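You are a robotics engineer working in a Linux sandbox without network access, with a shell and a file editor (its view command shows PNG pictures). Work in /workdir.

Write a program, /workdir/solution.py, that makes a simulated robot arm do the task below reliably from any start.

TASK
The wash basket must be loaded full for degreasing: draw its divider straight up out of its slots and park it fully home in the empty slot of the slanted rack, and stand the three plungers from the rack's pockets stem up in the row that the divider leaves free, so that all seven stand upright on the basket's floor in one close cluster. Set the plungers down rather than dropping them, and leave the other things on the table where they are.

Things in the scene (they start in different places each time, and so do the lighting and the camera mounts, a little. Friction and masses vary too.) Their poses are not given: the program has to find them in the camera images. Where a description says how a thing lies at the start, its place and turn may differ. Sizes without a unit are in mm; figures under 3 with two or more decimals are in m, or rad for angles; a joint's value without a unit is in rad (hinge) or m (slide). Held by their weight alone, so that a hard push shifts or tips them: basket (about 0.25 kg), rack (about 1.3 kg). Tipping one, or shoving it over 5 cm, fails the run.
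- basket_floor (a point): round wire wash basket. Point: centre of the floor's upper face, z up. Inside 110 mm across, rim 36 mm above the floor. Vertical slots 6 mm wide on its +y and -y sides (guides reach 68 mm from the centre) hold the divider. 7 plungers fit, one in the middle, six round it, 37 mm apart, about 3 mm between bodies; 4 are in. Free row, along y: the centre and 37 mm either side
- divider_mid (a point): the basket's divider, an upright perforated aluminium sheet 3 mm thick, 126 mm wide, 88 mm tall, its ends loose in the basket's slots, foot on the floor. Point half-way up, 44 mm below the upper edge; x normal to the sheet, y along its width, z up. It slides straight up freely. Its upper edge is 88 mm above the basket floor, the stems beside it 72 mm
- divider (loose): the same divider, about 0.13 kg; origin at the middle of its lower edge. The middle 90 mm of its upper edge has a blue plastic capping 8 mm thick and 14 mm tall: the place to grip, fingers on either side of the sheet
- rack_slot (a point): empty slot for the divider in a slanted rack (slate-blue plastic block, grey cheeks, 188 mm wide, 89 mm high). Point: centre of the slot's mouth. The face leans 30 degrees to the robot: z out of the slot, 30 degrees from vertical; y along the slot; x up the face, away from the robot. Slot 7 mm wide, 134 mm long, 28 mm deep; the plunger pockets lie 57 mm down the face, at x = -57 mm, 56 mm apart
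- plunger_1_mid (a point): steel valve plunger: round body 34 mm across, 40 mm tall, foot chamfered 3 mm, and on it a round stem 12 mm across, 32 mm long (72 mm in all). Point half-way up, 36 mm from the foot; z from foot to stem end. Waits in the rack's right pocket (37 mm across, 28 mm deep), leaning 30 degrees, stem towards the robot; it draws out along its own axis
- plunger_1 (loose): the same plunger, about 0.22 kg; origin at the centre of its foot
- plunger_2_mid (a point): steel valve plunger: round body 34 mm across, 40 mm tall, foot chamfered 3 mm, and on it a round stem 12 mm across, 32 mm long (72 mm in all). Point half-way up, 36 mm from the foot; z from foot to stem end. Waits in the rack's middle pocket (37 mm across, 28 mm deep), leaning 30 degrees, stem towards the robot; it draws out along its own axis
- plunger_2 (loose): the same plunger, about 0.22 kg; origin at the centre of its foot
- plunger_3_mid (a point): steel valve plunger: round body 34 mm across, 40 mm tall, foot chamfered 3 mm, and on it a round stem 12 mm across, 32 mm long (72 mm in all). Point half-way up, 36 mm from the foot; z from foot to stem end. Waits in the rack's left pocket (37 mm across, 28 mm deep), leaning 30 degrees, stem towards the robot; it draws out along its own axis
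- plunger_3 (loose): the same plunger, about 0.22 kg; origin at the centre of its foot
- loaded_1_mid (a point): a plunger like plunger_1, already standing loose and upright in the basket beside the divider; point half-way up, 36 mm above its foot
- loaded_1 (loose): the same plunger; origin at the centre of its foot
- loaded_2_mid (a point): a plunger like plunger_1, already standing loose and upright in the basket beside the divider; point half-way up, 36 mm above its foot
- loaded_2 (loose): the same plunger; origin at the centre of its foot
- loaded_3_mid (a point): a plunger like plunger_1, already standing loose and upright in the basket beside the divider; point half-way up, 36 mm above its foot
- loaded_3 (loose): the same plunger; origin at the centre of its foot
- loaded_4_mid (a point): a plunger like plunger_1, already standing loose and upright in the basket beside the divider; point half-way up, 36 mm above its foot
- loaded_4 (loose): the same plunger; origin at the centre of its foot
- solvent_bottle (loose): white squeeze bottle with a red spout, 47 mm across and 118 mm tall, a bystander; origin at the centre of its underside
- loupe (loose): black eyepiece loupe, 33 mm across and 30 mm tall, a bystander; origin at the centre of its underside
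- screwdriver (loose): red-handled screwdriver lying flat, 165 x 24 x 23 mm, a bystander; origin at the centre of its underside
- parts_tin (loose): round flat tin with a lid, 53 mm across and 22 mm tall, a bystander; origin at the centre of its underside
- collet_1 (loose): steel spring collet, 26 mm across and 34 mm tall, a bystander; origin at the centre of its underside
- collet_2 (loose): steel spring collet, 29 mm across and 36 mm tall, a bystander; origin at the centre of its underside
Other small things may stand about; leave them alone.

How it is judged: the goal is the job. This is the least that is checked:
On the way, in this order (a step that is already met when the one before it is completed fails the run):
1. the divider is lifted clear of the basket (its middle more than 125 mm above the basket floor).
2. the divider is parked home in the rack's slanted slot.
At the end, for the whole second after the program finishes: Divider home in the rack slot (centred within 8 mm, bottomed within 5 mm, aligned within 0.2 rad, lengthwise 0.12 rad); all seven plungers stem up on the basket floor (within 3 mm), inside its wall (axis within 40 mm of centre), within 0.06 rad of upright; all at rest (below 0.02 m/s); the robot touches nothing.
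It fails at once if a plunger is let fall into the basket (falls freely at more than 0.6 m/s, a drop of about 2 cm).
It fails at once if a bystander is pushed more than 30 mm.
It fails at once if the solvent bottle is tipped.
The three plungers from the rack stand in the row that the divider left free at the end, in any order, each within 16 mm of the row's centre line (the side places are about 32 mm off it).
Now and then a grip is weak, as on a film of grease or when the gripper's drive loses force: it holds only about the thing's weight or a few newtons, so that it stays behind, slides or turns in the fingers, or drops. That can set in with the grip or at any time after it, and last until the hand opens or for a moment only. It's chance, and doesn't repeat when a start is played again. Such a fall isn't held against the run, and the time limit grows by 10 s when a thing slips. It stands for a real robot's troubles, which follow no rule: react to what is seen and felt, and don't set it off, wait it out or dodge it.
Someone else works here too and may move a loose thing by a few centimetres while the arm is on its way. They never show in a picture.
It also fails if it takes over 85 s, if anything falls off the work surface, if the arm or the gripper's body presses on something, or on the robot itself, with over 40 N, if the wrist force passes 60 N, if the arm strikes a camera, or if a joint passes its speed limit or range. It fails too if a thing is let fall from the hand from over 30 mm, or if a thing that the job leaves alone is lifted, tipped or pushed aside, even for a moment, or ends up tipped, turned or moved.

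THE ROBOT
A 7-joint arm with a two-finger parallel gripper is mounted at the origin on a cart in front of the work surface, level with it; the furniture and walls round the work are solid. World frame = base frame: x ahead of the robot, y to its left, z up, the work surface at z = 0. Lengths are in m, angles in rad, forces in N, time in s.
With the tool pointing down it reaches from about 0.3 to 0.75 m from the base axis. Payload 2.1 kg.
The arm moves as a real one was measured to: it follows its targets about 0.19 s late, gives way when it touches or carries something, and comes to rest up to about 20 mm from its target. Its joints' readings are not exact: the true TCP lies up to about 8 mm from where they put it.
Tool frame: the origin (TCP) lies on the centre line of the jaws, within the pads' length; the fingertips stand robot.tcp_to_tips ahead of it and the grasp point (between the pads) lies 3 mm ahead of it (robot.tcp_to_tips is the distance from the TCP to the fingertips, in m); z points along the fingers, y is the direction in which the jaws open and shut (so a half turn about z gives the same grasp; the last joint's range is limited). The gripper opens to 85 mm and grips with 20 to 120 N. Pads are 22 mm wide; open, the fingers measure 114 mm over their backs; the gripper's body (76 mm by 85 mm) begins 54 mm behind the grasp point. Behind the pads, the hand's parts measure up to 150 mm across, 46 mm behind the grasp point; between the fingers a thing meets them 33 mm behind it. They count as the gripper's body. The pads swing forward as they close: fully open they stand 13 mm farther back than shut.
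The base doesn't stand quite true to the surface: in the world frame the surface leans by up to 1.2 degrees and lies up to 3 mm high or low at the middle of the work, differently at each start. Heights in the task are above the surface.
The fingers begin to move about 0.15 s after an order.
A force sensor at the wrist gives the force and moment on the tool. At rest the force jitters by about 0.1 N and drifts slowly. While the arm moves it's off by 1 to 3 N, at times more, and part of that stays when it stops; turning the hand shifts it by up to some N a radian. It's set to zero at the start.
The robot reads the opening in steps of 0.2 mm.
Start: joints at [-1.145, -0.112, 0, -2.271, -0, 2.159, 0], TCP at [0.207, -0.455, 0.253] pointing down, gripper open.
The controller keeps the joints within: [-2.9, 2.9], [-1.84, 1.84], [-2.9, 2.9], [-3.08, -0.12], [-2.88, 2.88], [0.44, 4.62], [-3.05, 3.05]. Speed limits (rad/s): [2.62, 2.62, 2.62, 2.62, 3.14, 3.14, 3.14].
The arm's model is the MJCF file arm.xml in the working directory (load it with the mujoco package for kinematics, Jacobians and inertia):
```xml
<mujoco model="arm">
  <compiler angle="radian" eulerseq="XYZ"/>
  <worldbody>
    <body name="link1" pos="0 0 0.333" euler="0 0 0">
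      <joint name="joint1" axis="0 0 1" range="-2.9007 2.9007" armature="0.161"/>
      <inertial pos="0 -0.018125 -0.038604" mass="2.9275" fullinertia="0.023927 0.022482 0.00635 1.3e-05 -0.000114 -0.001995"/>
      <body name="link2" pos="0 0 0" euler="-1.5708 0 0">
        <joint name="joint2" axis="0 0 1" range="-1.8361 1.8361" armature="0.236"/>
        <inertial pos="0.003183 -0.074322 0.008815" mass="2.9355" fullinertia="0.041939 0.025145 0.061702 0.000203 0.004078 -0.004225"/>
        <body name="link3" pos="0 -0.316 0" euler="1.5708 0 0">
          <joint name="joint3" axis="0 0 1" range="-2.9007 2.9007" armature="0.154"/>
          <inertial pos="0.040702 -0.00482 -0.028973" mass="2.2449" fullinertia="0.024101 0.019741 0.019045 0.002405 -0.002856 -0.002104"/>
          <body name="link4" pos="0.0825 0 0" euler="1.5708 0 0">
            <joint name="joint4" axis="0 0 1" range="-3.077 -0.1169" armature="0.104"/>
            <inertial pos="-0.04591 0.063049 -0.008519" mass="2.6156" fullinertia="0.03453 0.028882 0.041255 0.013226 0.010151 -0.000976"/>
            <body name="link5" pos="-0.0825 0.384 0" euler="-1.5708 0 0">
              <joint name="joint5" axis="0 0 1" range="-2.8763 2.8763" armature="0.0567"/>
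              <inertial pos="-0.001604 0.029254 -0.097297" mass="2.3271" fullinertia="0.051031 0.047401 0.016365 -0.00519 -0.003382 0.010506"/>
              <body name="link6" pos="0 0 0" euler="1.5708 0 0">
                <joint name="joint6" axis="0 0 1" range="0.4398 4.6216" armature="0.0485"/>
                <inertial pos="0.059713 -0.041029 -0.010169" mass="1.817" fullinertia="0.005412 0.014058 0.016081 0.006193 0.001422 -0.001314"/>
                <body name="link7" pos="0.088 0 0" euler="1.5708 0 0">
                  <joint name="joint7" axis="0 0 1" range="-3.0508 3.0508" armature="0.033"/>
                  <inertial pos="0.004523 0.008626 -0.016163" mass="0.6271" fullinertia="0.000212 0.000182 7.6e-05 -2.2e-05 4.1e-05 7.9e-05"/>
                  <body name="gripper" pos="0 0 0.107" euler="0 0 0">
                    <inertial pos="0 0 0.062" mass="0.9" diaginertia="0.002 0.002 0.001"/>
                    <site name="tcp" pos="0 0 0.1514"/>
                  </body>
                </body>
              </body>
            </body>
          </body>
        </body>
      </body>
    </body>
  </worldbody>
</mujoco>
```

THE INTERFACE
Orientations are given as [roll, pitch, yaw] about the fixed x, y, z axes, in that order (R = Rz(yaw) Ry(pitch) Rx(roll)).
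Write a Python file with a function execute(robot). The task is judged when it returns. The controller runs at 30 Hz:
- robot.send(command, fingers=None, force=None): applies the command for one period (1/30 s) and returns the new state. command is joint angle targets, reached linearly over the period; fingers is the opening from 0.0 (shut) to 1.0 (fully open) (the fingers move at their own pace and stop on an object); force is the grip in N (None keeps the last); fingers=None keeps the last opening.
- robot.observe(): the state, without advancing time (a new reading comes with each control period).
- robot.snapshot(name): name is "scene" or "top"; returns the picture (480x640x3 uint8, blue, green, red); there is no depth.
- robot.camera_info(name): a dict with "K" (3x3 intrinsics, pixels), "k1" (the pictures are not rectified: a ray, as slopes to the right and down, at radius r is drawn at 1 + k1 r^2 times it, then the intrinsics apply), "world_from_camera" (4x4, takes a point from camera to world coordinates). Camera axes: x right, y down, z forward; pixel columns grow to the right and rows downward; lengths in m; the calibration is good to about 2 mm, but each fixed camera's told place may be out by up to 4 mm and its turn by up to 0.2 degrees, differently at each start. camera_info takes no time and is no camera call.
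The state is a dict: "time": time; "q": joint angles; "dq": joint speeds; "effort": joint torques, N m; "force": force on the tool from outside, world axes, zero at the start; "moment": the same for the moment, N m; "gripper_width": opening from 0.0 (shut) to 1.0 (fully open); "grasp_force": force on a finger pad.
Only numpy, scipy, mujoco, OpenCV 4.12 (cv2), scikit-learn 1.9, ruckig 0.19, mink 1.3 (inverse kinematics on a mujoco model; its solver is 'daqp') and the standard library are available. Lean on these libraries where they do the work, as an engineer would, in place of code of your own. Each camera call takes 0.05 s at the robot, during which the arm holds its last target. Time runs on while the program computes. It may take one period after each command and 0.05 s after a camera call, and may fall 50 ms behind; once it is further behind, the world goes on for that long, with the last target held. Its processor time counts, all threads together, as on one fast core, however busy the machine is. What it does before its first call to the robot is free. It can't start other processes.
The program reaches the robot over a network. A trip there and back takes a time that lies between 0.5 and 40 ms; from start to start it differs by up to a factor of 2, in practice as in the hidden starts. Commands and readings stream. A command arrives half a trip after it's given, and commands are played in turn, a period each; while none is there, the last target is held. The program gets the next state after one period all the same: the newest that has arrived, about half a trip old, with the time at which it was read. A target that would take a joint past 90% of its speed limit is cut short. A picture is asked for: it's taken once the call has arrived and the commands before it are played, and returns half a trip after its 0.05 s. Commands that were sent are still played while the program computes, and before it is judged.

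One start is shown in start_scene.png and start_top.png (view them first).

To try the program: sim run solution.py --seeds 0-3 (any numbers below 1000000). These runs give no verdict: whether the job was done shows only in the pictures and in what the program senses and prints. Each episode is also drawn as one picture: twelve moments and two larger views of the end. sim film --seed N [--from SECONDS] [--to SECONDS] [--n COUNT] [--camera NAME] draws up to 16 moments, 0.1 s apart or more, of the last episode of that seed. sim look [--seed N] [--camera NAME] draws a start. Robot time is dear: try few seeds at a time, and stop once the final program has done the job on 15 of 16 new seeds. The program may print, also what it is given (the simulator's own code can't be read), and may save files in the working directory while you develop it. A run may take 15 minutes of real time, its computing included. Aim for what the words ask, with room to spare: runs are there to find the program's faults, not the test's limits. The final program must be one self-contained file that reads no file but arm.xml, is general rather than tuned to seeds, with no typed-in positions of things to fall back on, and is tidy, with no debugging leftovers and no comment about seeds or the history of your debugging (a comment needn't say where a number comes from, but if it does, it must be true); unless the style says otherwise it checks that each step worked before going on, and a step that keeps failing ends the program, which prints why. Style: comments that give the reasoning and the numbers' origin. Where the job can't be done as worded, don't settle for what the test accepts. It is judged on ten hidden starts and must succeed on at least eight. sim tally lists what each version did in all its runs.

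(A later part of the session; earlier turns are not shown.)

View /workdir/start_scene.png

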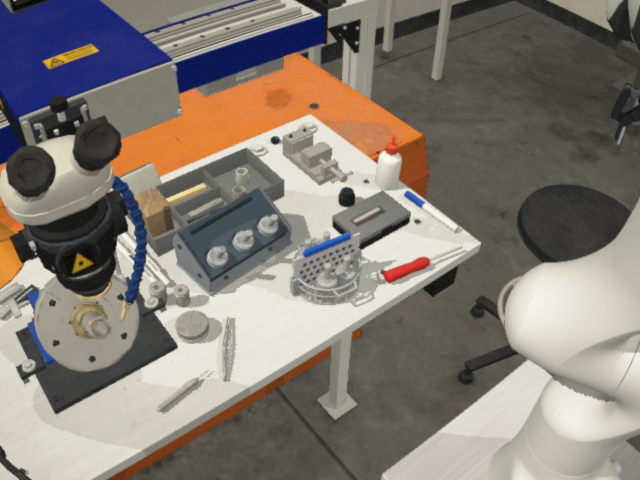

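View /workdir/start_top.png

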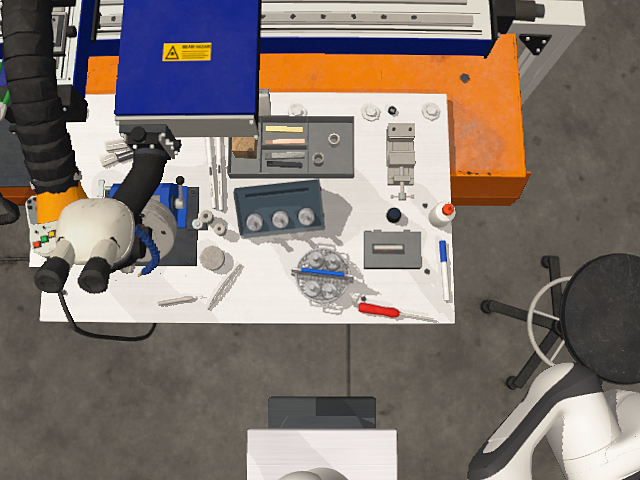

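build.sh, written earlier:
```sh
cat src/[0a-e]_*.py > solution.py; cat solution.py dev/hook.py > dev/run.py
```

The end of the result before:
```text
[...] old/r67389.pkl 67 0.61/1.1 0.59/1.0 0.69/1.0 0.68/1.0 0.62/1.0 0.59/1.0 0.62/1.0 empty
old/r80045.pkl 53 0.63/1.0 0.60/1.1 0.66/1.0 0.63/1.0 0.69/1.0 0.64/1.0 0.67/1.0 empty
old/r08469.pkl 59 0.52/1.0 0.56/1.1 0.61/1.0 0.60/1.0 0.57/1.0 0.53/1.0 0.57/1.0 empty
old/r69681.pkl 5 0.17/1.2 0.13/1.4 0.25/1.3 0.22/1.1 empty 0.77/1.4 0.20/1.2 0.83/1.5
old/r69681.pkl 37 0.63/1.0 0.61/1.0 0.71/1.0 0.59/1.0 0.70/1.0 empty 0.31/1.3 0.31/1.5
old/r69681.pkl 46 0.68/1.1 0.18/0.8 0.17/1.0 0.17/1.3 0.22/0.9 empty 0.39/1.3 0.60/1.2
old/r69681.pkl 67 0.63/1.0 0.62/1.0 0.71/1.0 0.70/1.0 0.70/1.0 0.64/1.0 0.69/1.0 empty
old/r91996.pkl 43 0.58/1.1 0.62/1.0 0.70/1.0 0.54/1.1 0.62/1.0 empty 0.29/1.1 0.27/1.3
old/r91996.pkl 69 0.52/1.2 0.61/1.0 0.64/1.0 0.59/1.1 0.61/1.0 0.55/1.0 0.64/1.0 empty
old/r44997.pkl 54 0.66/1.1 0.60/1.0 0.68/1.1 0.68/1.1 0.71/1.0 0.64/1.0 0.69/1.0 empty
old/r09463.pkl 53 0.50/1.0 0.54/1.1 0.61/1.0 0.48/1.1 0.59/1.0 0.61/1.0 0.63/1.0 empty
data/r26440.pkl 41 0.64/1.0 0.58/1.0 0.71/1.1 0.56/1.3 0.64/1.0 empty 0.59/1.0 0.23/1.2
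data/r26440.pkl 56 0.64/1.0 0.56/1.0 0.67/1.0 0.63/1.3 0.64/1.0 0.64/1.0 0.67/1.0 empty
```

```bash
cd /workdir; cat dev/build.sh; wc -l src/*; cat src/e_job.py
```

```bash
cd /workdir; cat src/0_head.py src/c_world.py
```

```text
cat src/[0a-e]_*.py > solution.py; cat solution.py dev/hook.py > dev/run.py
   12 src/0_head.py
  152 src/a_geometry.py
  318 src/b_vision.py
  270 src/c_world.py
  163 src/d_arm.py
  410 src/e_job.py
 1325 total
# ---------------------------------------------------------------- the job
FLIP = pose(turn=np.pi * X)     # the tool pointing down a part's z axis, jaws along its y
SQUEEZE = 70.0                  # newtons; some thirty times a plunger's weight
WEAK = 0.7 * SQUEEZE            # a sound grip reads within 3 N of the order
TRIES = 3
# Grips are as deep as there is room for, which leaves a weakly held part far to slide.
# On the capping the tips end 2 mm below the stems' tops and pass between the stems.
CAP_GRIP, CAP_OPENING = 0.070, 0.028
# On a stem the tips end 4 mm above the shoulder. In the basket the jaws lie along the row
# and open to 21 mm only, which keeps their backs 6 mm from the next stem.
STEM_GRASP = pose((BODY_H + 0.004 + TIPS) * Z) @ FLIP
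STEM_OPENING, ROW_OPENING = 0.032, 0.021
# For each kind of part: height over the grip at which the tips are 5 mm clear, width, mass.
PARTS = {"divider": (0.023, CAP_T, DIVIDER_KG), "plunger": (0.033, 2 * STEM_R, PLUNGER_KG)}
# The row's ends are filled first, while there is room to enter them 1.5 mm inboard,
# away from the wall that is only 1 mm off.
ROW = [PITCH * Y, -PITCH * Y, np.zeros(3)]
INBOARD = 0.0015
CARRY = 0.1     # height of a plunger's foot over the basket floor: 28 mm above the stems
# Standard deviations of the jumps that things may make; searches reach three times as far.
SHOVE = np.array([0.016, 0.016, 0.08])                  # rack or basket: x, y, yaw
SLIDE = np.array([0.0015, 0, 0.008, 0, 0.12, 0])        # a part along the pads, and about the jaw axis
ASKEW = np.array([0.004, 0.004, 0.006, 0.03, 0.1, 0.06])    # a divider that has been let go


class Job:
    def __init__(self, robot, kinematics):
        self.robot = robot
        self.world = World(kinematics, {name: Camera(name, robot.camera_info(name)) for name in ("top", "scene")})
        self.arm = Arm(robot, self.world)
        self.start = self.arm.tool
        self.row = list(ROW)        # places still to fill

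    def say(self, text):
        print(f"{self.arm.time:5.1f} s  {text}")

    # Looking.
    def look(self, *cameras):
        """Pictures from the named cameras; the arm must be at rest."""
        return [Picture(self.world.cameras[name], self.robot.snapshot(name),
                        np.array(self.arm.state["q"]), self.arm.opening) for name in cameras]

    def stand_clear(self):
        """Take the arm out of the cameras' way, and find the rack and the basket afresh."""
        arm, world = self.arm, self.world
        # At the start pose the arm shades the work least; but a held part stays over the table.
        aside = pose(world.basket()[:3, 3] + [0, -0.25, 0.24]) @ FLIP if world.held else self.start
        arm.transfer(shifted(arm.aim, max(0.22 - arm.aim[2, 3], 0.01) * Z), aside, speed=1.5)
        arm.settle(0.003)
        pictures = self.look("top", "scene")
        for name in ("rack", "basket"):
            if world.follow(world.stand_thing(name), pictures, SHOVE)[1]:
                self.say(f"the {name} has been moved")
        return pictures

    def approach(self, stand, waypoints):
        """Go by waypoints() to hover over the "rack" or "basket", and see that it is still there.

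        Returns the pictures. Over the basket the upright hand hides all from the top camera.
        The arm also shades and hides the work, and its outline can pass for the basket's
        rim, so a seeming move is only believed after a second look from clear of it.
        """
        arm, world = self.arm, self.world
        for confirmed in (False, True):
            arm.transfer(*waypoints())
            arm.settle(0.0015)
            pictures = self.look("scene", "top") if stand == "rack" else self.look("scene")
            saved = world.belief.save()
            if not world.follow(world.stand_thing(stand), pictures, SHOVE, least=0.18)[1]:
                break
            world.belief.restore(saved)
            if not confirmed:
                self.say(f"the {stand} seems to have moved")
                self.stand_clear()
        return pictures

    # Holding.
    def grip(self, kind, standing, grasp, opening):
        """From above the part, go down on it by feel, grip it and draw it 45 mm along its axis.

        That frees it from a pocket (28 mm) or the basket's slots (36 mm), and a part that
        stays behind has by then left the pads.
        """
        arm, axis = self.arm, standing()[:3, 2]
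        clear, width, mass = PARTS[kind]
        arm.order_fingers(opening)
        arm.slide(standing() @ pose(clear * Z) @ grasp)
        arm.settle(0.0015)
        if arm.feel(-axis, [(clear - 0.005, 0.06), (0.005, 0.03)]):
            arm.slide(shifted(arm.aim, 0.003 * axis))       # closing swings the tips forward
        for _ in range(TRIES):
            self.close_fingers(opening)
            # The pads give up to 2 mm under a full grip.
            if abs(arm.opening - (width - 0.001)) > 0.003:
                raise Slipped(f"the fingers closed to {arm.opening * 1000:.1f} mm on the {kind}")
            self.world.take(kind, standing, grasp, arm.state["q"])
            arm.payload, arm.weakest = mass, np.inf
            if self.draw(axis, 0.045):
                return
            self.say(f"the grip on the {kind} is weak; gripping again")
            arm.order_fingers(opening)
            arm.payload = 0.0
            arm.wait(0.5, learn=False)
        raise Slipped(f"the grip on the {kind} stays weak")

    def close_fingers(self, opening):
        """Close until the fingers stop, letting the part centre the hand."""
        arm = self.arm
        arm.order_fingers(0.0, SQUEEZE)
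        arm.wait(0.2)
        for _ in range(8):
            before = arm.opening
            arm.relax(0.1, arm.aim[:3, 1])
            if abs(arm.opening - before) < 3e-4 and arm.opening < opening - 0.003:
                return

    def draw(self, axis, distance):
        """Lift the part. If the pad force sags within the first 12 mm, put it back and return False."""
        arm, start = self.arm, self.arm.aim
        for T in arm.straight(shifted(start, distance * axis), 0.08):
            if arm.state["grasp_force"] < WEAK and (T - start)[:3, 3] @ axis < 0.012:
                arm.slide(start, 0.03)
                return False
            arm.step(T)
        self.check_held()
        return True

    def check_held(self):
        """Both grips read about 6 mm or more; fingers that have lost their part run shut."""
        if self.arm.opening < 0.0035:
            raise Slipped(f"the {self.world.held} has left the fingers")

    def has_slid(self, pictures, sunk=-1.0):
        """Measure how the part sits in the hand; True if it has clearly shifted."""
        arm, world = self.arm, self.world
        self.check_held()
        if arm.weakest < WEAK:      # then even a small shift is to be believed
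            self.say(f"the grip on the {world.held} has sagged to {arm.weakest:.0f} N")
            world.belief.loosen("grip", 0.5 * SLIDE)
        arm.weakest = np.inf
        moved = world.follow(world.held_thing(pictures[0], sunk), pictures, SLIDE)[1]
        if moved:
            self.say(f"the {world.held} has shifted in the fingers")
        return moved

    def present(self, stand, via, hover):
        """Carry the part to the pose hover(), and measure it there until it hangs still."""
        arm, world = self.arm, self.world
        pictures = self.approach(stand, lambda: (via(), world.tool_for(hover())))
        if stand == "basket":
            world.see(world.pads_thing(pictures[0]), pictures[0])
        for _ in range(TRIES):
            if not self.has_slid(pictures):
                return
            arm.slide(world.tool_for(hover()))
            arm.settle(0.002)
            pictures = self.look(*[picture.camera.name for picture in pictures])

    def release(self, opening, retreat):
        """Open, and back off along the part's own axis."""
        arm, world = self.arm, self.world
        axis = (arm.aim @ (world.in_hand() if world.held else FLIP))[:3, 2]
        for _ in range(5):      # an arm that still presses would lunge when the fingers open
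            if (arm.tool - arm.aim)[:3, 3] @ axis < 0.001:
                break
            arm.relax(0.1, axis)
        arm.order_fingers(opening)
        arm.payload, world.held = 0.0, None
        arm.wait(0.4, learn=False)
        if arm.opening < opening - 0.003:
            arm.wait(0.5, learn=False)
            if arm.opening < opening - 0.003:
                raise Failure("the fingers do not open")
        arm.slide(shifted(arm.aim, retreat * axis), 0.15)

    # The divider.
    def cap_grasp(self):
        """Of the two grips half a turn apart, the one that keeps joint 7 farther from its limits."""
        world = self.world
        grasps = [pose((CAP_GRIP + TIPS) * Z, side * np.pi / 2 * Z) @ FLIP for side in (1, -1)]
        return min(grasps, key=lambda grasp: max(abs(world.kin.reach_pose(seat @ grasp)[6])
                                                 for seat in (world.basket(), world.rack())))

    def pick_divider(self):
        world, grasp = self.world, self.cap_grasp()
        self.arm.order_fingers(0.036)       # wide enough for the camera to see both pads
        scene = self.approach(world.divider_in, lambda: [world.divider() @ pose(h * Z) @ grasp
                                                         for h in (0.08, 0.038)])[0]
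        # This first sight of the fingertips takes out most of the error of hand against cameras.
        if world.divider_in == "basket":
            world.see(world.pads_thing(scene), scene)
        world.see(world.divider_thing(), scene)
        self.grip("divider", world.divider, grasp, CAP_OPENING)

    def raise_divider(self):
        """On straight up, until its foot is 35 mm over the stems and its middle 150 mm over the floor."""
        arm, world = self.arm, self.world
        for _ in range(TRIES):
            rise = PLUNGER_H + 0.035 - world.held_in(world.basket(), arm.state["q"])[2]
            if rise < 0.008:
                self.say("divider drawn")
                return
            arm.slide(shifted(arm.aim, rise * world.basket()[:3, 2]), 0.2)
            arm.settle(0.002)
            self.has_slid(self.look("scene"))
        raise Failure("the divider does not come clear of the basket")

    def park_divider(self):
        arm, world = self.arm, self.world

        def over_slot(height, dx=0.0, dy=0.0):
            return world.rack() @ pose((dx, dy, height))

        # If the sheet misses, try to each side, in steps smaller than its play (4 mm, 8 mm along).
        for dx, dy in ((0, 0), (0.003, 0), (-0.003, 0), (0, 0.005), (0, -0.005), (0.006, 0), (-0.006, 0)):
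            # Coming in at 60 mm keeps the sheet over the plungers, which stand 44 mm off the face.
            self.present("rack", lambda: world.tool_for(over_slot(0.06)), lambda: over_slot(0.022))
            arm.slide(world.tool_for(over_slot(0.007, dx, dy)))
            arm.settle()
            # Slowly through the mouth and on to the bottom, faster in between.
            out = world.rack()[:3, 2]
            firm = arm.feel(-out, [(0.013, 0.025), (0.017, 0.05), (0.013, 0.02)]) and arm.weakest > WEAK
            self.check_held()
            if not firm:
                # The sheet may have slid up in the fingers, and then only the cameras can
                # tell whether it is in the slot or stands on the face.
                arm.wait(0.15, learn=False)
                self.has_slid(self.look("scene", "top"), sunk=DEPTH)
            depth = -world.held_in(world.rack(), arm.state["q"])[2]
            if depth > DEPTH / 2:
                break
            self.say(f"the divider stopped {depth * 1000:.0f} mm into the slot")
            world.belief.loosen("grip", 0.25 * SLIDE)
            arm.slide(shifted(arm.aim, (depth + 0.015) * out), 0.08)
        else:
            raise Failure("the divider does not go into the rack's slot")
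        if firm and abs(depth - DEPTH) < 0.004:
            world.touch(world.rack, -DEPTH, arm.state["q"])
        world.seat_divider("rack")
        self.release(0.036, 0.045)      # wide, as the capping tips 9 mm towards the robot

    def divider_is_home(self, pictures):
        support, _ = self.world.follow(self.world.divider_thing(), pictures, ASKEW, least=0.5)
        if support < 0.5:
            raise Slipped("the divider is not to be seen in the slot")
        return self.world.belief["play"][2] < 0.004

    def find_divider(self):
        """After a slip the divider can be gripped again if it stands in the basket or the slot."""
        pictures = self.stand_clear()
        for where in ("basket", "rack"):
            self.world.seat_divider(where)
            if self.world.follow(self.world.divider_thing(), pictures, ASKEW, least=0.5)[0] > 0.55:
                return pictures
        raise Failure("the divider has fallen where its capping cannot be gripped from above")

    def move_divider(self):
        world = self.world
        for _ in range(TRIES + 1):
            try:
                self.pick_divider()
                if world.divider_in == "basket":
                    self.raise_divider()
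                self.park_divider()
                # From over the first plunger, where the hand goes next, the divider is in view.
                home = self.divider_is_home(self.approach_pocket(world.in_rack[0]))
            except Slipped as slip:
                self.say(slip)
                self.release(CAP_OPENING, 0.03)
                pictures = self.find_divider()
                home = world.divider_in == "rack" and self.divider_is_home(pictures)
            if home:
                self.say("divider parked")
                return
        raise Failure("the divider could not be parked")

    # The plungers.
    @staticmethod
    def over_stem(standing):
        """Waypoints down a plunger's axis; at the last the tips are 22 mm over the stem."""
        return [standing @ pose(height * Z) @ STEM_GRASP for height in (0.085, 0.05)]

    def approach_pocket(self, pocket):
        self.arm.order_fingers(STEM_OPENING)
        return self.approach("rack", lambda: self.over_stem(self.world.rack() @ pose(pocket)))

    def pick_from_rack(self, pocket):
        """Returns a waypoint further along the axis, at which the foot is higher than the basket's stems."""
        arm, world = self.arm, self.world
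        hover = self.over_stem(world.rack() @ pose(pocket))[-1]
        if np.linalg.norm((hover - arm.aim)[:3, 3]) > 0.005:
            self.approach_pocket(pocket)
        world.in_rack = [p for p in world.in_rack if p is not pocket]
        self.grip("plunger", lambda: world.rack() @ pose(pocket), STEM_GRASP, STEM_OPENING)
        return arm.aim @ pose(-0.045 * Z)

    def pick_from_table(self, standing):
        """Grip a plunger that has landed on its foot; returns a waypoint at the carrying height."""
        self.arm.transfer(*self.over_stem(standing))
        self.grip("plunger", lambda: standing, STEM_GRASP, STEM_OPENING)
        return self.arm.aim @ pose((0.045 - CARRY - 0.01) * Z)

    def place_plunger(self, via):
        arm, world, place = self.arm, self.world, self.row[0]
        entry = place * (1 - INBOARD / PITCH)
        if len(self.row) == 1 and not place.any():      # half-way between the two that stand
            entry = np.mean(world.in_basket[-2:], axis=0) * Y
        vias = [via]

        def over_place(height, offset=(0, 0)):
            return world.basket() @ pose(entry + [*offset, height])

        # If the foot lands on a neighbour or the rim, try a ring round the place, inboard first.
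        inward = -np.pi / 2 * (np.sign(place[1]) or 1)
        ring = [0.004 * np.array([np.cos(inward + a), np.sin(inward + a)]) for a in (0, 1.3, -1.3, 2.5, -2.5)]
        for offset in [(0, 0), *ring]:
            self.present("basket", lambda: vias.pop() if vias else world.tool_for(over_place(CARRY + 0.01)),
                         lambda: over_place(CARRY))
            arm.slide(world.tool_for(over_place(0.08, offset)))
            arm.settle()
            # Fast past the stems, slowly past the shoulders and the rim, and slowly on to the floor.
            up = world.basket()[:3, 2]
            stopped = arm.feel(-up, [(0.034, 0.08), (0.014, 0.025), (0.026, 0.05), (0.018, 0.02)], limit=5.0)
            self.check_held()
            foot = world.held_in(world.basket(), arm.state["q"])
            # However the stem has slid, the tips are above the shoulder. A plunger on top of a
            # neighbour or the rim holds them over 70 mm; lower than that, it is in its place.
            if apply(inv(world.basket()) @ arm.tool, TIPS * Z)[2] < 0.068:
                break
            self.say(f"the plunger stopped {foot[2] * 1000:.0f} mm above the floor")
            world.belief.loosen("grip", 0.25 * SLIDE)
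            world.belief.loosen("basket", 0.1 * SHOVE)
            arm.slide(shifted(arm.aim, (CARRY - foot[2]) * up), 0.12)
            if foot[2] > BODY_H + 0.015:        # on a stem: far out, so get a good look
                self.stand_clear()
        else:
            raise Failure("a plunger does not go down into its place")
        if foot[2] > 0.003:     # it only rubs, or has slid down in the fingers: press again to be sure
            arm.feel(-up, [(foot[2] + 0.008, 0.02)], limit=6.0)
        elif stopped and foot[2] > -0.003:
            world.touch(world.basket, 0.0, arm.state["q"])
        self.release(ROW_OPENING, 0.05)
        self.stands_at(foot * [1, 1, 0])

    def stands_at(self, foot):
        self.world.in_basket.append(foot)
        self.row.pop(int(np.argmin([np.linalg.norm(foot - place) for place in self.row])))
        self.say(f"{len(self.world.in_basket)} plungers in the basket")

    def find_plunger(self):
        """After a slip, look in the pockets, in the free row and round the basket.

        Returns the plunger's pose if it stands on the table, and else books it where it is.
        In sample pictures, support was about 0.5 or more for a plunger and below 0.3 for none.
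        """
        world, pictures = self.world, self.stand_clear()
        for pocket in POCKETS:
            if not any(pocket is p for p in world.in_rack) and world.pocket_support(pocket, pictures) > 0.4:
                world.in_rack.insert(0, pocket)
                return None
        for place in self.row:
            support, foot = world.fit_upright(place, pictures, 0.003)
            if support > 0.4:
                self.stands_at(foot)
                return None
        around = [[0.105 * np.cos(a), 0.105 * np.sin(a), -FLOOR_HEIGHT] for a in np.arange(12) * np.pi / 6]
        fits = [world.fit_upright(spot, pictures, 0.012) for spot in around]
        for _, foot in sorted(fits, key=lambda fit: -fit[0])[:4]:
            support, foot = world.fit_upright(foot, pictures, 0.002)
            if support > 0.4 and np.linalg.norm(foot) > RIM_R + BODY_R / 2:
                return world.basket() @ pose(foot)
        raise Failure("a plunger has fallen over, or lies where it cannot be gripped from above")

    def load_plungers(self):
        slips, stray = 0, None
        while self.row:
            try:
                self.place_plunger(self.pick_from_rack(self.world.in_rack[0]) if stray is None
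                                   else self.pick_from_table(stray))
                stray = None
            except Slipped as slip:
                self.say(slip)
                slips += 1
                self.release(ROW_OPENING, 0.05)
                stray = self.find_plunger()
                if slips > TRIES and self.row:
                    raise Failure("the plungers keep slipping") from slip

    def inspect(self):
        """Look at the finished work from clear of it."""
        world, pictures = self.world, self.stand_clear()
        if min([world.fit_upright(foot, pictures, 0.0025)[0] for foot in world.in_basket]) < 0.35:
            raise Failure("not all seven plungers are seen upright in the basket")
        if not self.divider_is_home(pictures):
            raise Failure("the divider is not seen home in its slot")
        self.say("done: seven plungers upright in the basket, divider home")

    def run(self):
        self.world.survey(self.look("top", "scene"))
        self.move_divider()
        self.load_plungers()
        self.inspect()


def execute(robot):
    job = Job(robot, Kinematics())
    try:
        job.run()
    except (Failure, Slipped) as failure:
        job.say(f"stopped: {failure}")
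```

```text
"""Load the wash basket: park its divider in the rack, then stand three plungers in it.

The slot and the gaps in the basket leave 2 to 3 mm, while the cameras and the arm's
readings are each out by more than that. Three things close the gap:

* World fits edge models of the parts and of the fingertips to the pictures. One
  Kalman filter holds the parts' poses together with the errors of the cameras and
  the joints, so that only the small error of hand against part remains.
* Arm cancels the friction and sag of the soft arm, and follows paths to about 1 mm.
* Job makes each last approach by feel, checks each step, and looks for a part again
  if it has been moved or has slipped.
"""
class World:
    """What is known about the cameras, the arm's joint offsets, the table and the parts."""

    def __init__(self, kinematics, cameras):
        self.kin, self.cameras, self.occluders = kinematics, cameras, Occluders()
        self.belief = b = Belief()
        # Spreads follow the limits in the task: cameras 4 mm and 0.2 degrees, the TCP
        # 8 mm, the table 3 mm and 1.2 degrees.
        for name in cameras:
            b.reset(name, 0, [0.0025] * 3 + [0.002] * 3 + [0.003])     # place, turn, focal length
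        b.reset("joints", 0, [0.004] * 7)
        b.reset("table", 0, [0.002, 0.01, 0.01])
        # Corrections to the poses of the held part, the standing divider and a single plunger.
        for name in ("grip", "play", "stray"):
            b.reset(name, 0, [0.0] * 6)
        self.middle = np.zeros(3)       # where the table's height is reckoned
        self.in_rack, self.in_basket = list(POCKETS), list(LOADED)
        self.divider_in, self.held, self.grip = "basket", None, np.eye(4)

    # Poses in the world, as functions of the belief.
    def correction(self, name):
        return pose(self.belief[name][:3], self.belief[name][3:6])

    def camera_pose(self, camera):
        return camera.told @ self.correction(camera.name)

    def project(self, camera, points):
        return camera.project(apply(inv(self.camera_pose(camera)), points), self.belief[camera.name][6])

    def tool(self, q):
        return self.kin.fk(q + self.belief["joints"])

    def on_table(self, name, height):
        (z, roll, pitch), (x, y, yaw) = self.belief["table"], self.belief[name]
        table = pose(self.middle + z * Z, (roll, pitch, 0))
        return table @ pose(np.array([x, y, height]) - self.middle, yaw * Z)

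    def rack(self):
        return self.on_table("rack", SLOT_HEIGHT) @ pose(turn=-LEAN * Y)

    def basket(self):
        return self.on_table("basket", FLOOR_HEIGHT)

    def divider(self):
        """The divider where it stands, with its play in the slots."""
        seat = self.basket() if self.divider_in == "basket" else self.rack() @ pose(-DEPTH * Z)
        return seat @ self.correction("play")

    def in_hand(self):
        """Pose of the held part in the tool frame."""
        return self.correction("grip") @ self.grip

    def tool_for(self, T):
        """The tool pose that puts the held part at T."""
        return T @ inv(self.in_hand())

    def seat_divider(self, where):
        """Expect the divider in the basket's slots, or leaning on the lower lip of the rack's."""
        self.divider_in = where
        # It leans as far as its play allows, which puts its foot about 1.5 mm up the face.
        lean = 0.0 if where == "basket" else -(SLOT_T - SHEET_T) / DEPTH
        self.belief.reset("play", [-lean * 0.01, 0, 0, 0, lean, 0], [0.0008, 0.0012, 0.0003, 0.002, 0.015, 0.007])

    def take(self, kind, standing, grasp, q):
        """Record that the part at standing() is now held, about as `grasp` intended.

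        The pads centre the part and square it up; along the pads it stays as it stood.
        """
        self.held, self.grip = kind, inv(grasp)
        self.belief.reset("grip", 0, [0.02, 0.0002, 0.02, 0.003, 0.1, 0.003])

        def mismatch():
            held, stood = self.in_hand(), inv(self.tool(q)) @ standing()
            return np.r_[(held - stood)[:3, 3], rotvec(held @ inv(stood))[1]]

        self.belief.constrain(mismatch, list(self.belief.blocks), [0.0015, 0.002, 0.001, 0.01])

    def held_in(self, frame, q):
        """Origin of the held part in the given frame."""
        return (inv(frame) @ self.tool(q) @ self.in_hand())[:3, 3]

    def touch(self, frame, height, q):
        """Record that the held part rests at this height in frame()."""
        self.belief.constrain(lambda: self.held_in(frame(), q)[2:] - height, list(self.belief.blocks), [0.0008])

    # Things to look for.
    def stand_thing(self, name):
        """The "rack" or the "basket", with the plungers that are in it."""
        if name == "rack":
            return Thing(self.rack, ["table", "rack"], lambda eye: rack_edges(eye, self.in_rack))
        return Thing(self.basket, ["table", "basket"], lambda eye: basket_edges(eye, self.in_basket))

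    def divider_thing(self):
        covered = RIM_H + 0.006 if self.divider_in == "basket" else DEPTH
        return Thing(self.divider, ["table", self.divider_in, "play"], lambda eye: divider_edges(eye, covered))

    def pads_thing(self, picture):
        return Thing(lambda: self.tool(picture.q), ["joints"], lambda eye: pad_edges(eye, picture.opening))

    def held_thing(self, picture, sunk=-1.0):
        """The part in the hand; a divider's lowest `sunk` metres may be inside the slot."""
        def edges(eye):
            return divider_edges(eye, sunk) if self.held == "divider" else plunger_edges(np.zeros(3), eye, EITHER)

        return Thing(lambda: self.tool(picture.q) @ self.in_hand(), ["joints", "grip"], edges)

    def stray_thing(self, base, edges):
        """One plunger by itself, near the pose `base`."""
        return Thing(lambda: base @ self.correction("stray"), ["stray"], edges)

    def arrange_occluders(self, picture):
        tool = self.tool(picture.q)
        poses = {}
        for name in ("link4", "link5", "link6", "link7", "gripper"):
            body = self.kin.data.body(name)
            poses[name] = pose(body.xpos, rotvec(body.xmat.reshape(3, 3)))
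        for i in (0, 1):
            poses[f"finger{i}"] = tool @ pose(turn=i * np.pi * Z) @ pose(
                (0, picture.opening / 2, tips_ahead(picture.opening)))
        plungers = [self.rack() @ pose(p) for p in self.in_rack] + [self.basket() @ pose(p) for p in self.in_basket]
        if self.held == "plunger":
            plungers.append(tool @ self.in_hand())
        poses.update({f"plunger{i}": T for i, T in enumerate(plungers)})
        poses["divider"] = tool @ self.in_hand() if self.held == "divider" else self.divider()
        self.occluders.arrange(poses)

    def sight(self, thing, picture):
        """Fit a thing without yet believing the fit; returns the sighting and its support."""
        self.arrange_occluders(picture)
        sighting = Sighting(self, thing, picture)
        if not sighting.enough:
            return sighting, 0.0
        sighting.search()
        return sighting, sighting.refine()

    def see(self, thing, picture, least=0.3):
        """Fit a thing and update the belief if its edges are really there."""
        sighting, support = self.sight(thing, picture)
        if support >= least:
            sighting.accept()
        return support >= least

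    def follow(self, thing, pictures, jump, least=0.25):
        """Like see(), for a thing whose last block may have jumped by about `jump`.

        A fit far from where the thing was is believed only if it is clearly the better
        one. Returns the support and whether the thing has moved.
        """
        def fit():
            supports, counts = [], []
            for picture in pictures:
                sighting, support = self.sight(thing, picture)
                if support >= least:
                    sighting.accept()
                supports.append(support)
                counts.append(len(sighting.edges) + 1)
            return np.average(supports, weights=counts)

        before = self.belief.save()
        near, unmoved = fit(), self.belief.save()
        self.belief.restore(before)
        self.belief.loosen(thing.blocks[-1], jump)
        if fit() < max(least, 1.1 * near + 0.02):
            self.belief.restore(unmoved)
            return near, False
        # Fit once more, now that the model is drawn from the right place.
        self.belief.loosen(thing.blocks[-1], 0.15 * jump)
        return fit(), True

    def fit_stray(self, base, edges, pictures, spread):
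        """Mean support for one plunger near `base`, and its offset. The belief is left as it was."""
        saved, supports = self.belief.save(), []
        self.belief.reset("stray", 0, spread)
        for picture in pictures:
            sighting, support = self.sight(self.stray_thing(base, edges), picture)
            if sighting.enough:
                sighting.accept()
                supports.append(support)
        offset = self.belief["stray"][:3].copy()
        self.belief.restore(saved)
        return np.mean(supports or [0.0]), offset

    def pocket_support(self, pocket, pictures):
        return self.fit_stray(self.rack() @ pose(pocket), lambda eye: plunger_edges(np.zeros(3), eye, BRIGHT, DEPTH),
                              pictures, [0.001, 0.001, 0, 0, 0, 0])[0]

    def fit_upright(self, foot, pictures, spread):
        """Support for a plunger standing near `foot` in the basket's frame, and where its foot is."""
        def edges(eye):
            on_table = np.linalg.norm(foot) > RIM_R     # then no mesh hides its body
            return plunger_edges(np.zeros(3), eye, EITHER) if on_table else standing_edges(np.zeros(3), eye)

        support, offset = self.fit_stray(self.basket() @ pose(foot), edges, pictures, [spread, spread, 0, 0, 0, 0])
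        return support, foot + offset

    # First detection, over the table in front of the arm, in cells of about a top-camera pixel.
    CELL = 0.002

    def plan_view(self, picture, height):
        """The picture's blueness redrawn on a level plane, and the x, y of each cell.

        Blueness is taken as a share of the brightness, so that shadows hardly change it.
        """
        xy = np.dstack(np.meshgrid(np.arange(0.28, 0.78, self.CELL), np.arange(-0.35, 0.35, self.CELL), indexing="ij"))
        points = np.dstack([xy, np.full(xy.shape[:2], height)])
        pixels = self.project(picture.camera, points)
        b, g, r = cv2.split(cv2.remap(np.float32(picture.image), np.float32(pixels), None, cv2.INTER_LINEAR))
        return (b - r) / (b + g + r + 30), xy       # the 30 calms the noise of black things

    def detect_rack(self, top):
        """x, y, yaw of the slot, from the three grey plungers on the slate-blue face."""
        shoulder = apply(pose(turn=-LEAN * Y), POCKETS[1] + BODY_H * Z)
        view, xy = self.plan_view(top, SLOT_HEIGHT + shoulder[2])
        u, v = np.meshgrid(np.arange(-25, 26) * self.CELL, np.arange(-45, 46) * self.CELL, indexing="ij")
        best = (0.0,)
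        for yaw in np.arange(-0.6, 0.61, 0.06):
            x, y = u * np.cos(yaw) + v * np.sin(yaw), v * np.cos(yaw) - u * np.sin(yaw)
            discs = np.hypot(x, np.minimum(np.abs(y), np.abs(np.abs(y) - POCKETS[0][1]))) < BODY_R
            face = (np.abs(y) < 0.084) & (x > -0.018) & (x < 0.04)
            match = cv2.matchTemplate(-view, np.float32(discs), cv2.TM_CCOEFF_NORMED, mask=np.float32(face))
            match = np.where(np.abs(match) <= 1, match, 0)      # blank patches divide by zero
            i, j = np.unravel_index(match.argmax(), match.shape)
            best = max(best, (match[i, j], *xy[i + 25, j + 45], yaw))
        if best[0] < 0.6:       # in sample pictures the rack correlates at 0.84 to 0.9
            raise Failure("the rack with its three plungers is not in the top picture")
        _, x, y, yaw = best
        return x - shoulder[0] * np.cos(yaw), y - shoulder[0] * np.sin(yaw), yaw

    def detect_caps(self, top):
        """x, y, yaw of each blue bar that is roughly the capping's 90 x 8 mm."""
        view, xy = self.plan_view(top, FLOOR_HEIGHT + SHEET_H - 0.003)
        bars = []
        # The capping's blueness is 0.27 in hazy light and up to 0.5; the rack's is about 0.1.
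        for threshold in (0.16, 0.27):
            count, labels = cv2.connectedComponents(np.uint8(view > threshold))
            for cells in (xy[labels == label] for label in range(1, count)):
                if len(cells) < 60:
                    continue
                spread, axes = np.linalg.eigh(np.cov(cells.T))
                width, length = np.sqrt(12 * np.abs(spread))    # sides of a uniform bar
                if abs(length - CAP_W) < 0.025 and width < 3 * CAP_T:
                    normal = axes[:, 0] * np.copysign(1, axes[0, 0])
                    bars.append((*cells.mean(0), np.arctan2(normal[1], normal[0])))
        if not bars:
            raise Failure("the divider's blue capping is not in the top picture")
        return bars

    def survey(self, pictures):
        """Find the rack, the basket and the divider; the top picture comes first."""
        rack = self.detect_rack(pictures[0])
        self.belief.reset("rack", rack, [0.005, 0.005, 0.04])
        self.seat_divider("basket")

        def suppose(bar):
            self.middle[:2] = np.add(rack, bar)[:2] / 2
            self.belief.reset("basket", bar, [0.005, 0.005, 0.03])

        def support(bar):
            suppose(bar)
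            things = self.divider_thing(), self.stand_thing("basket")
            return sum(self.sight(thing, pictures[0])[1] for thing in things)

        # Other things are blue too; the capping is the bar with a basket round it.
        suppose(max(self.detect_caps(pictures[0]), key=support))
        for name, thing in (("rack", self.stand_thing("rack")), ("divider", self.divider_thing()),
                            ("basket", self.stand_thing("basket"))):
            if not any([self.see(thing, picture, least=0.22) for picture in pictures]):
                raise Failure(f"the {name} does not fit its model in either picture")
```

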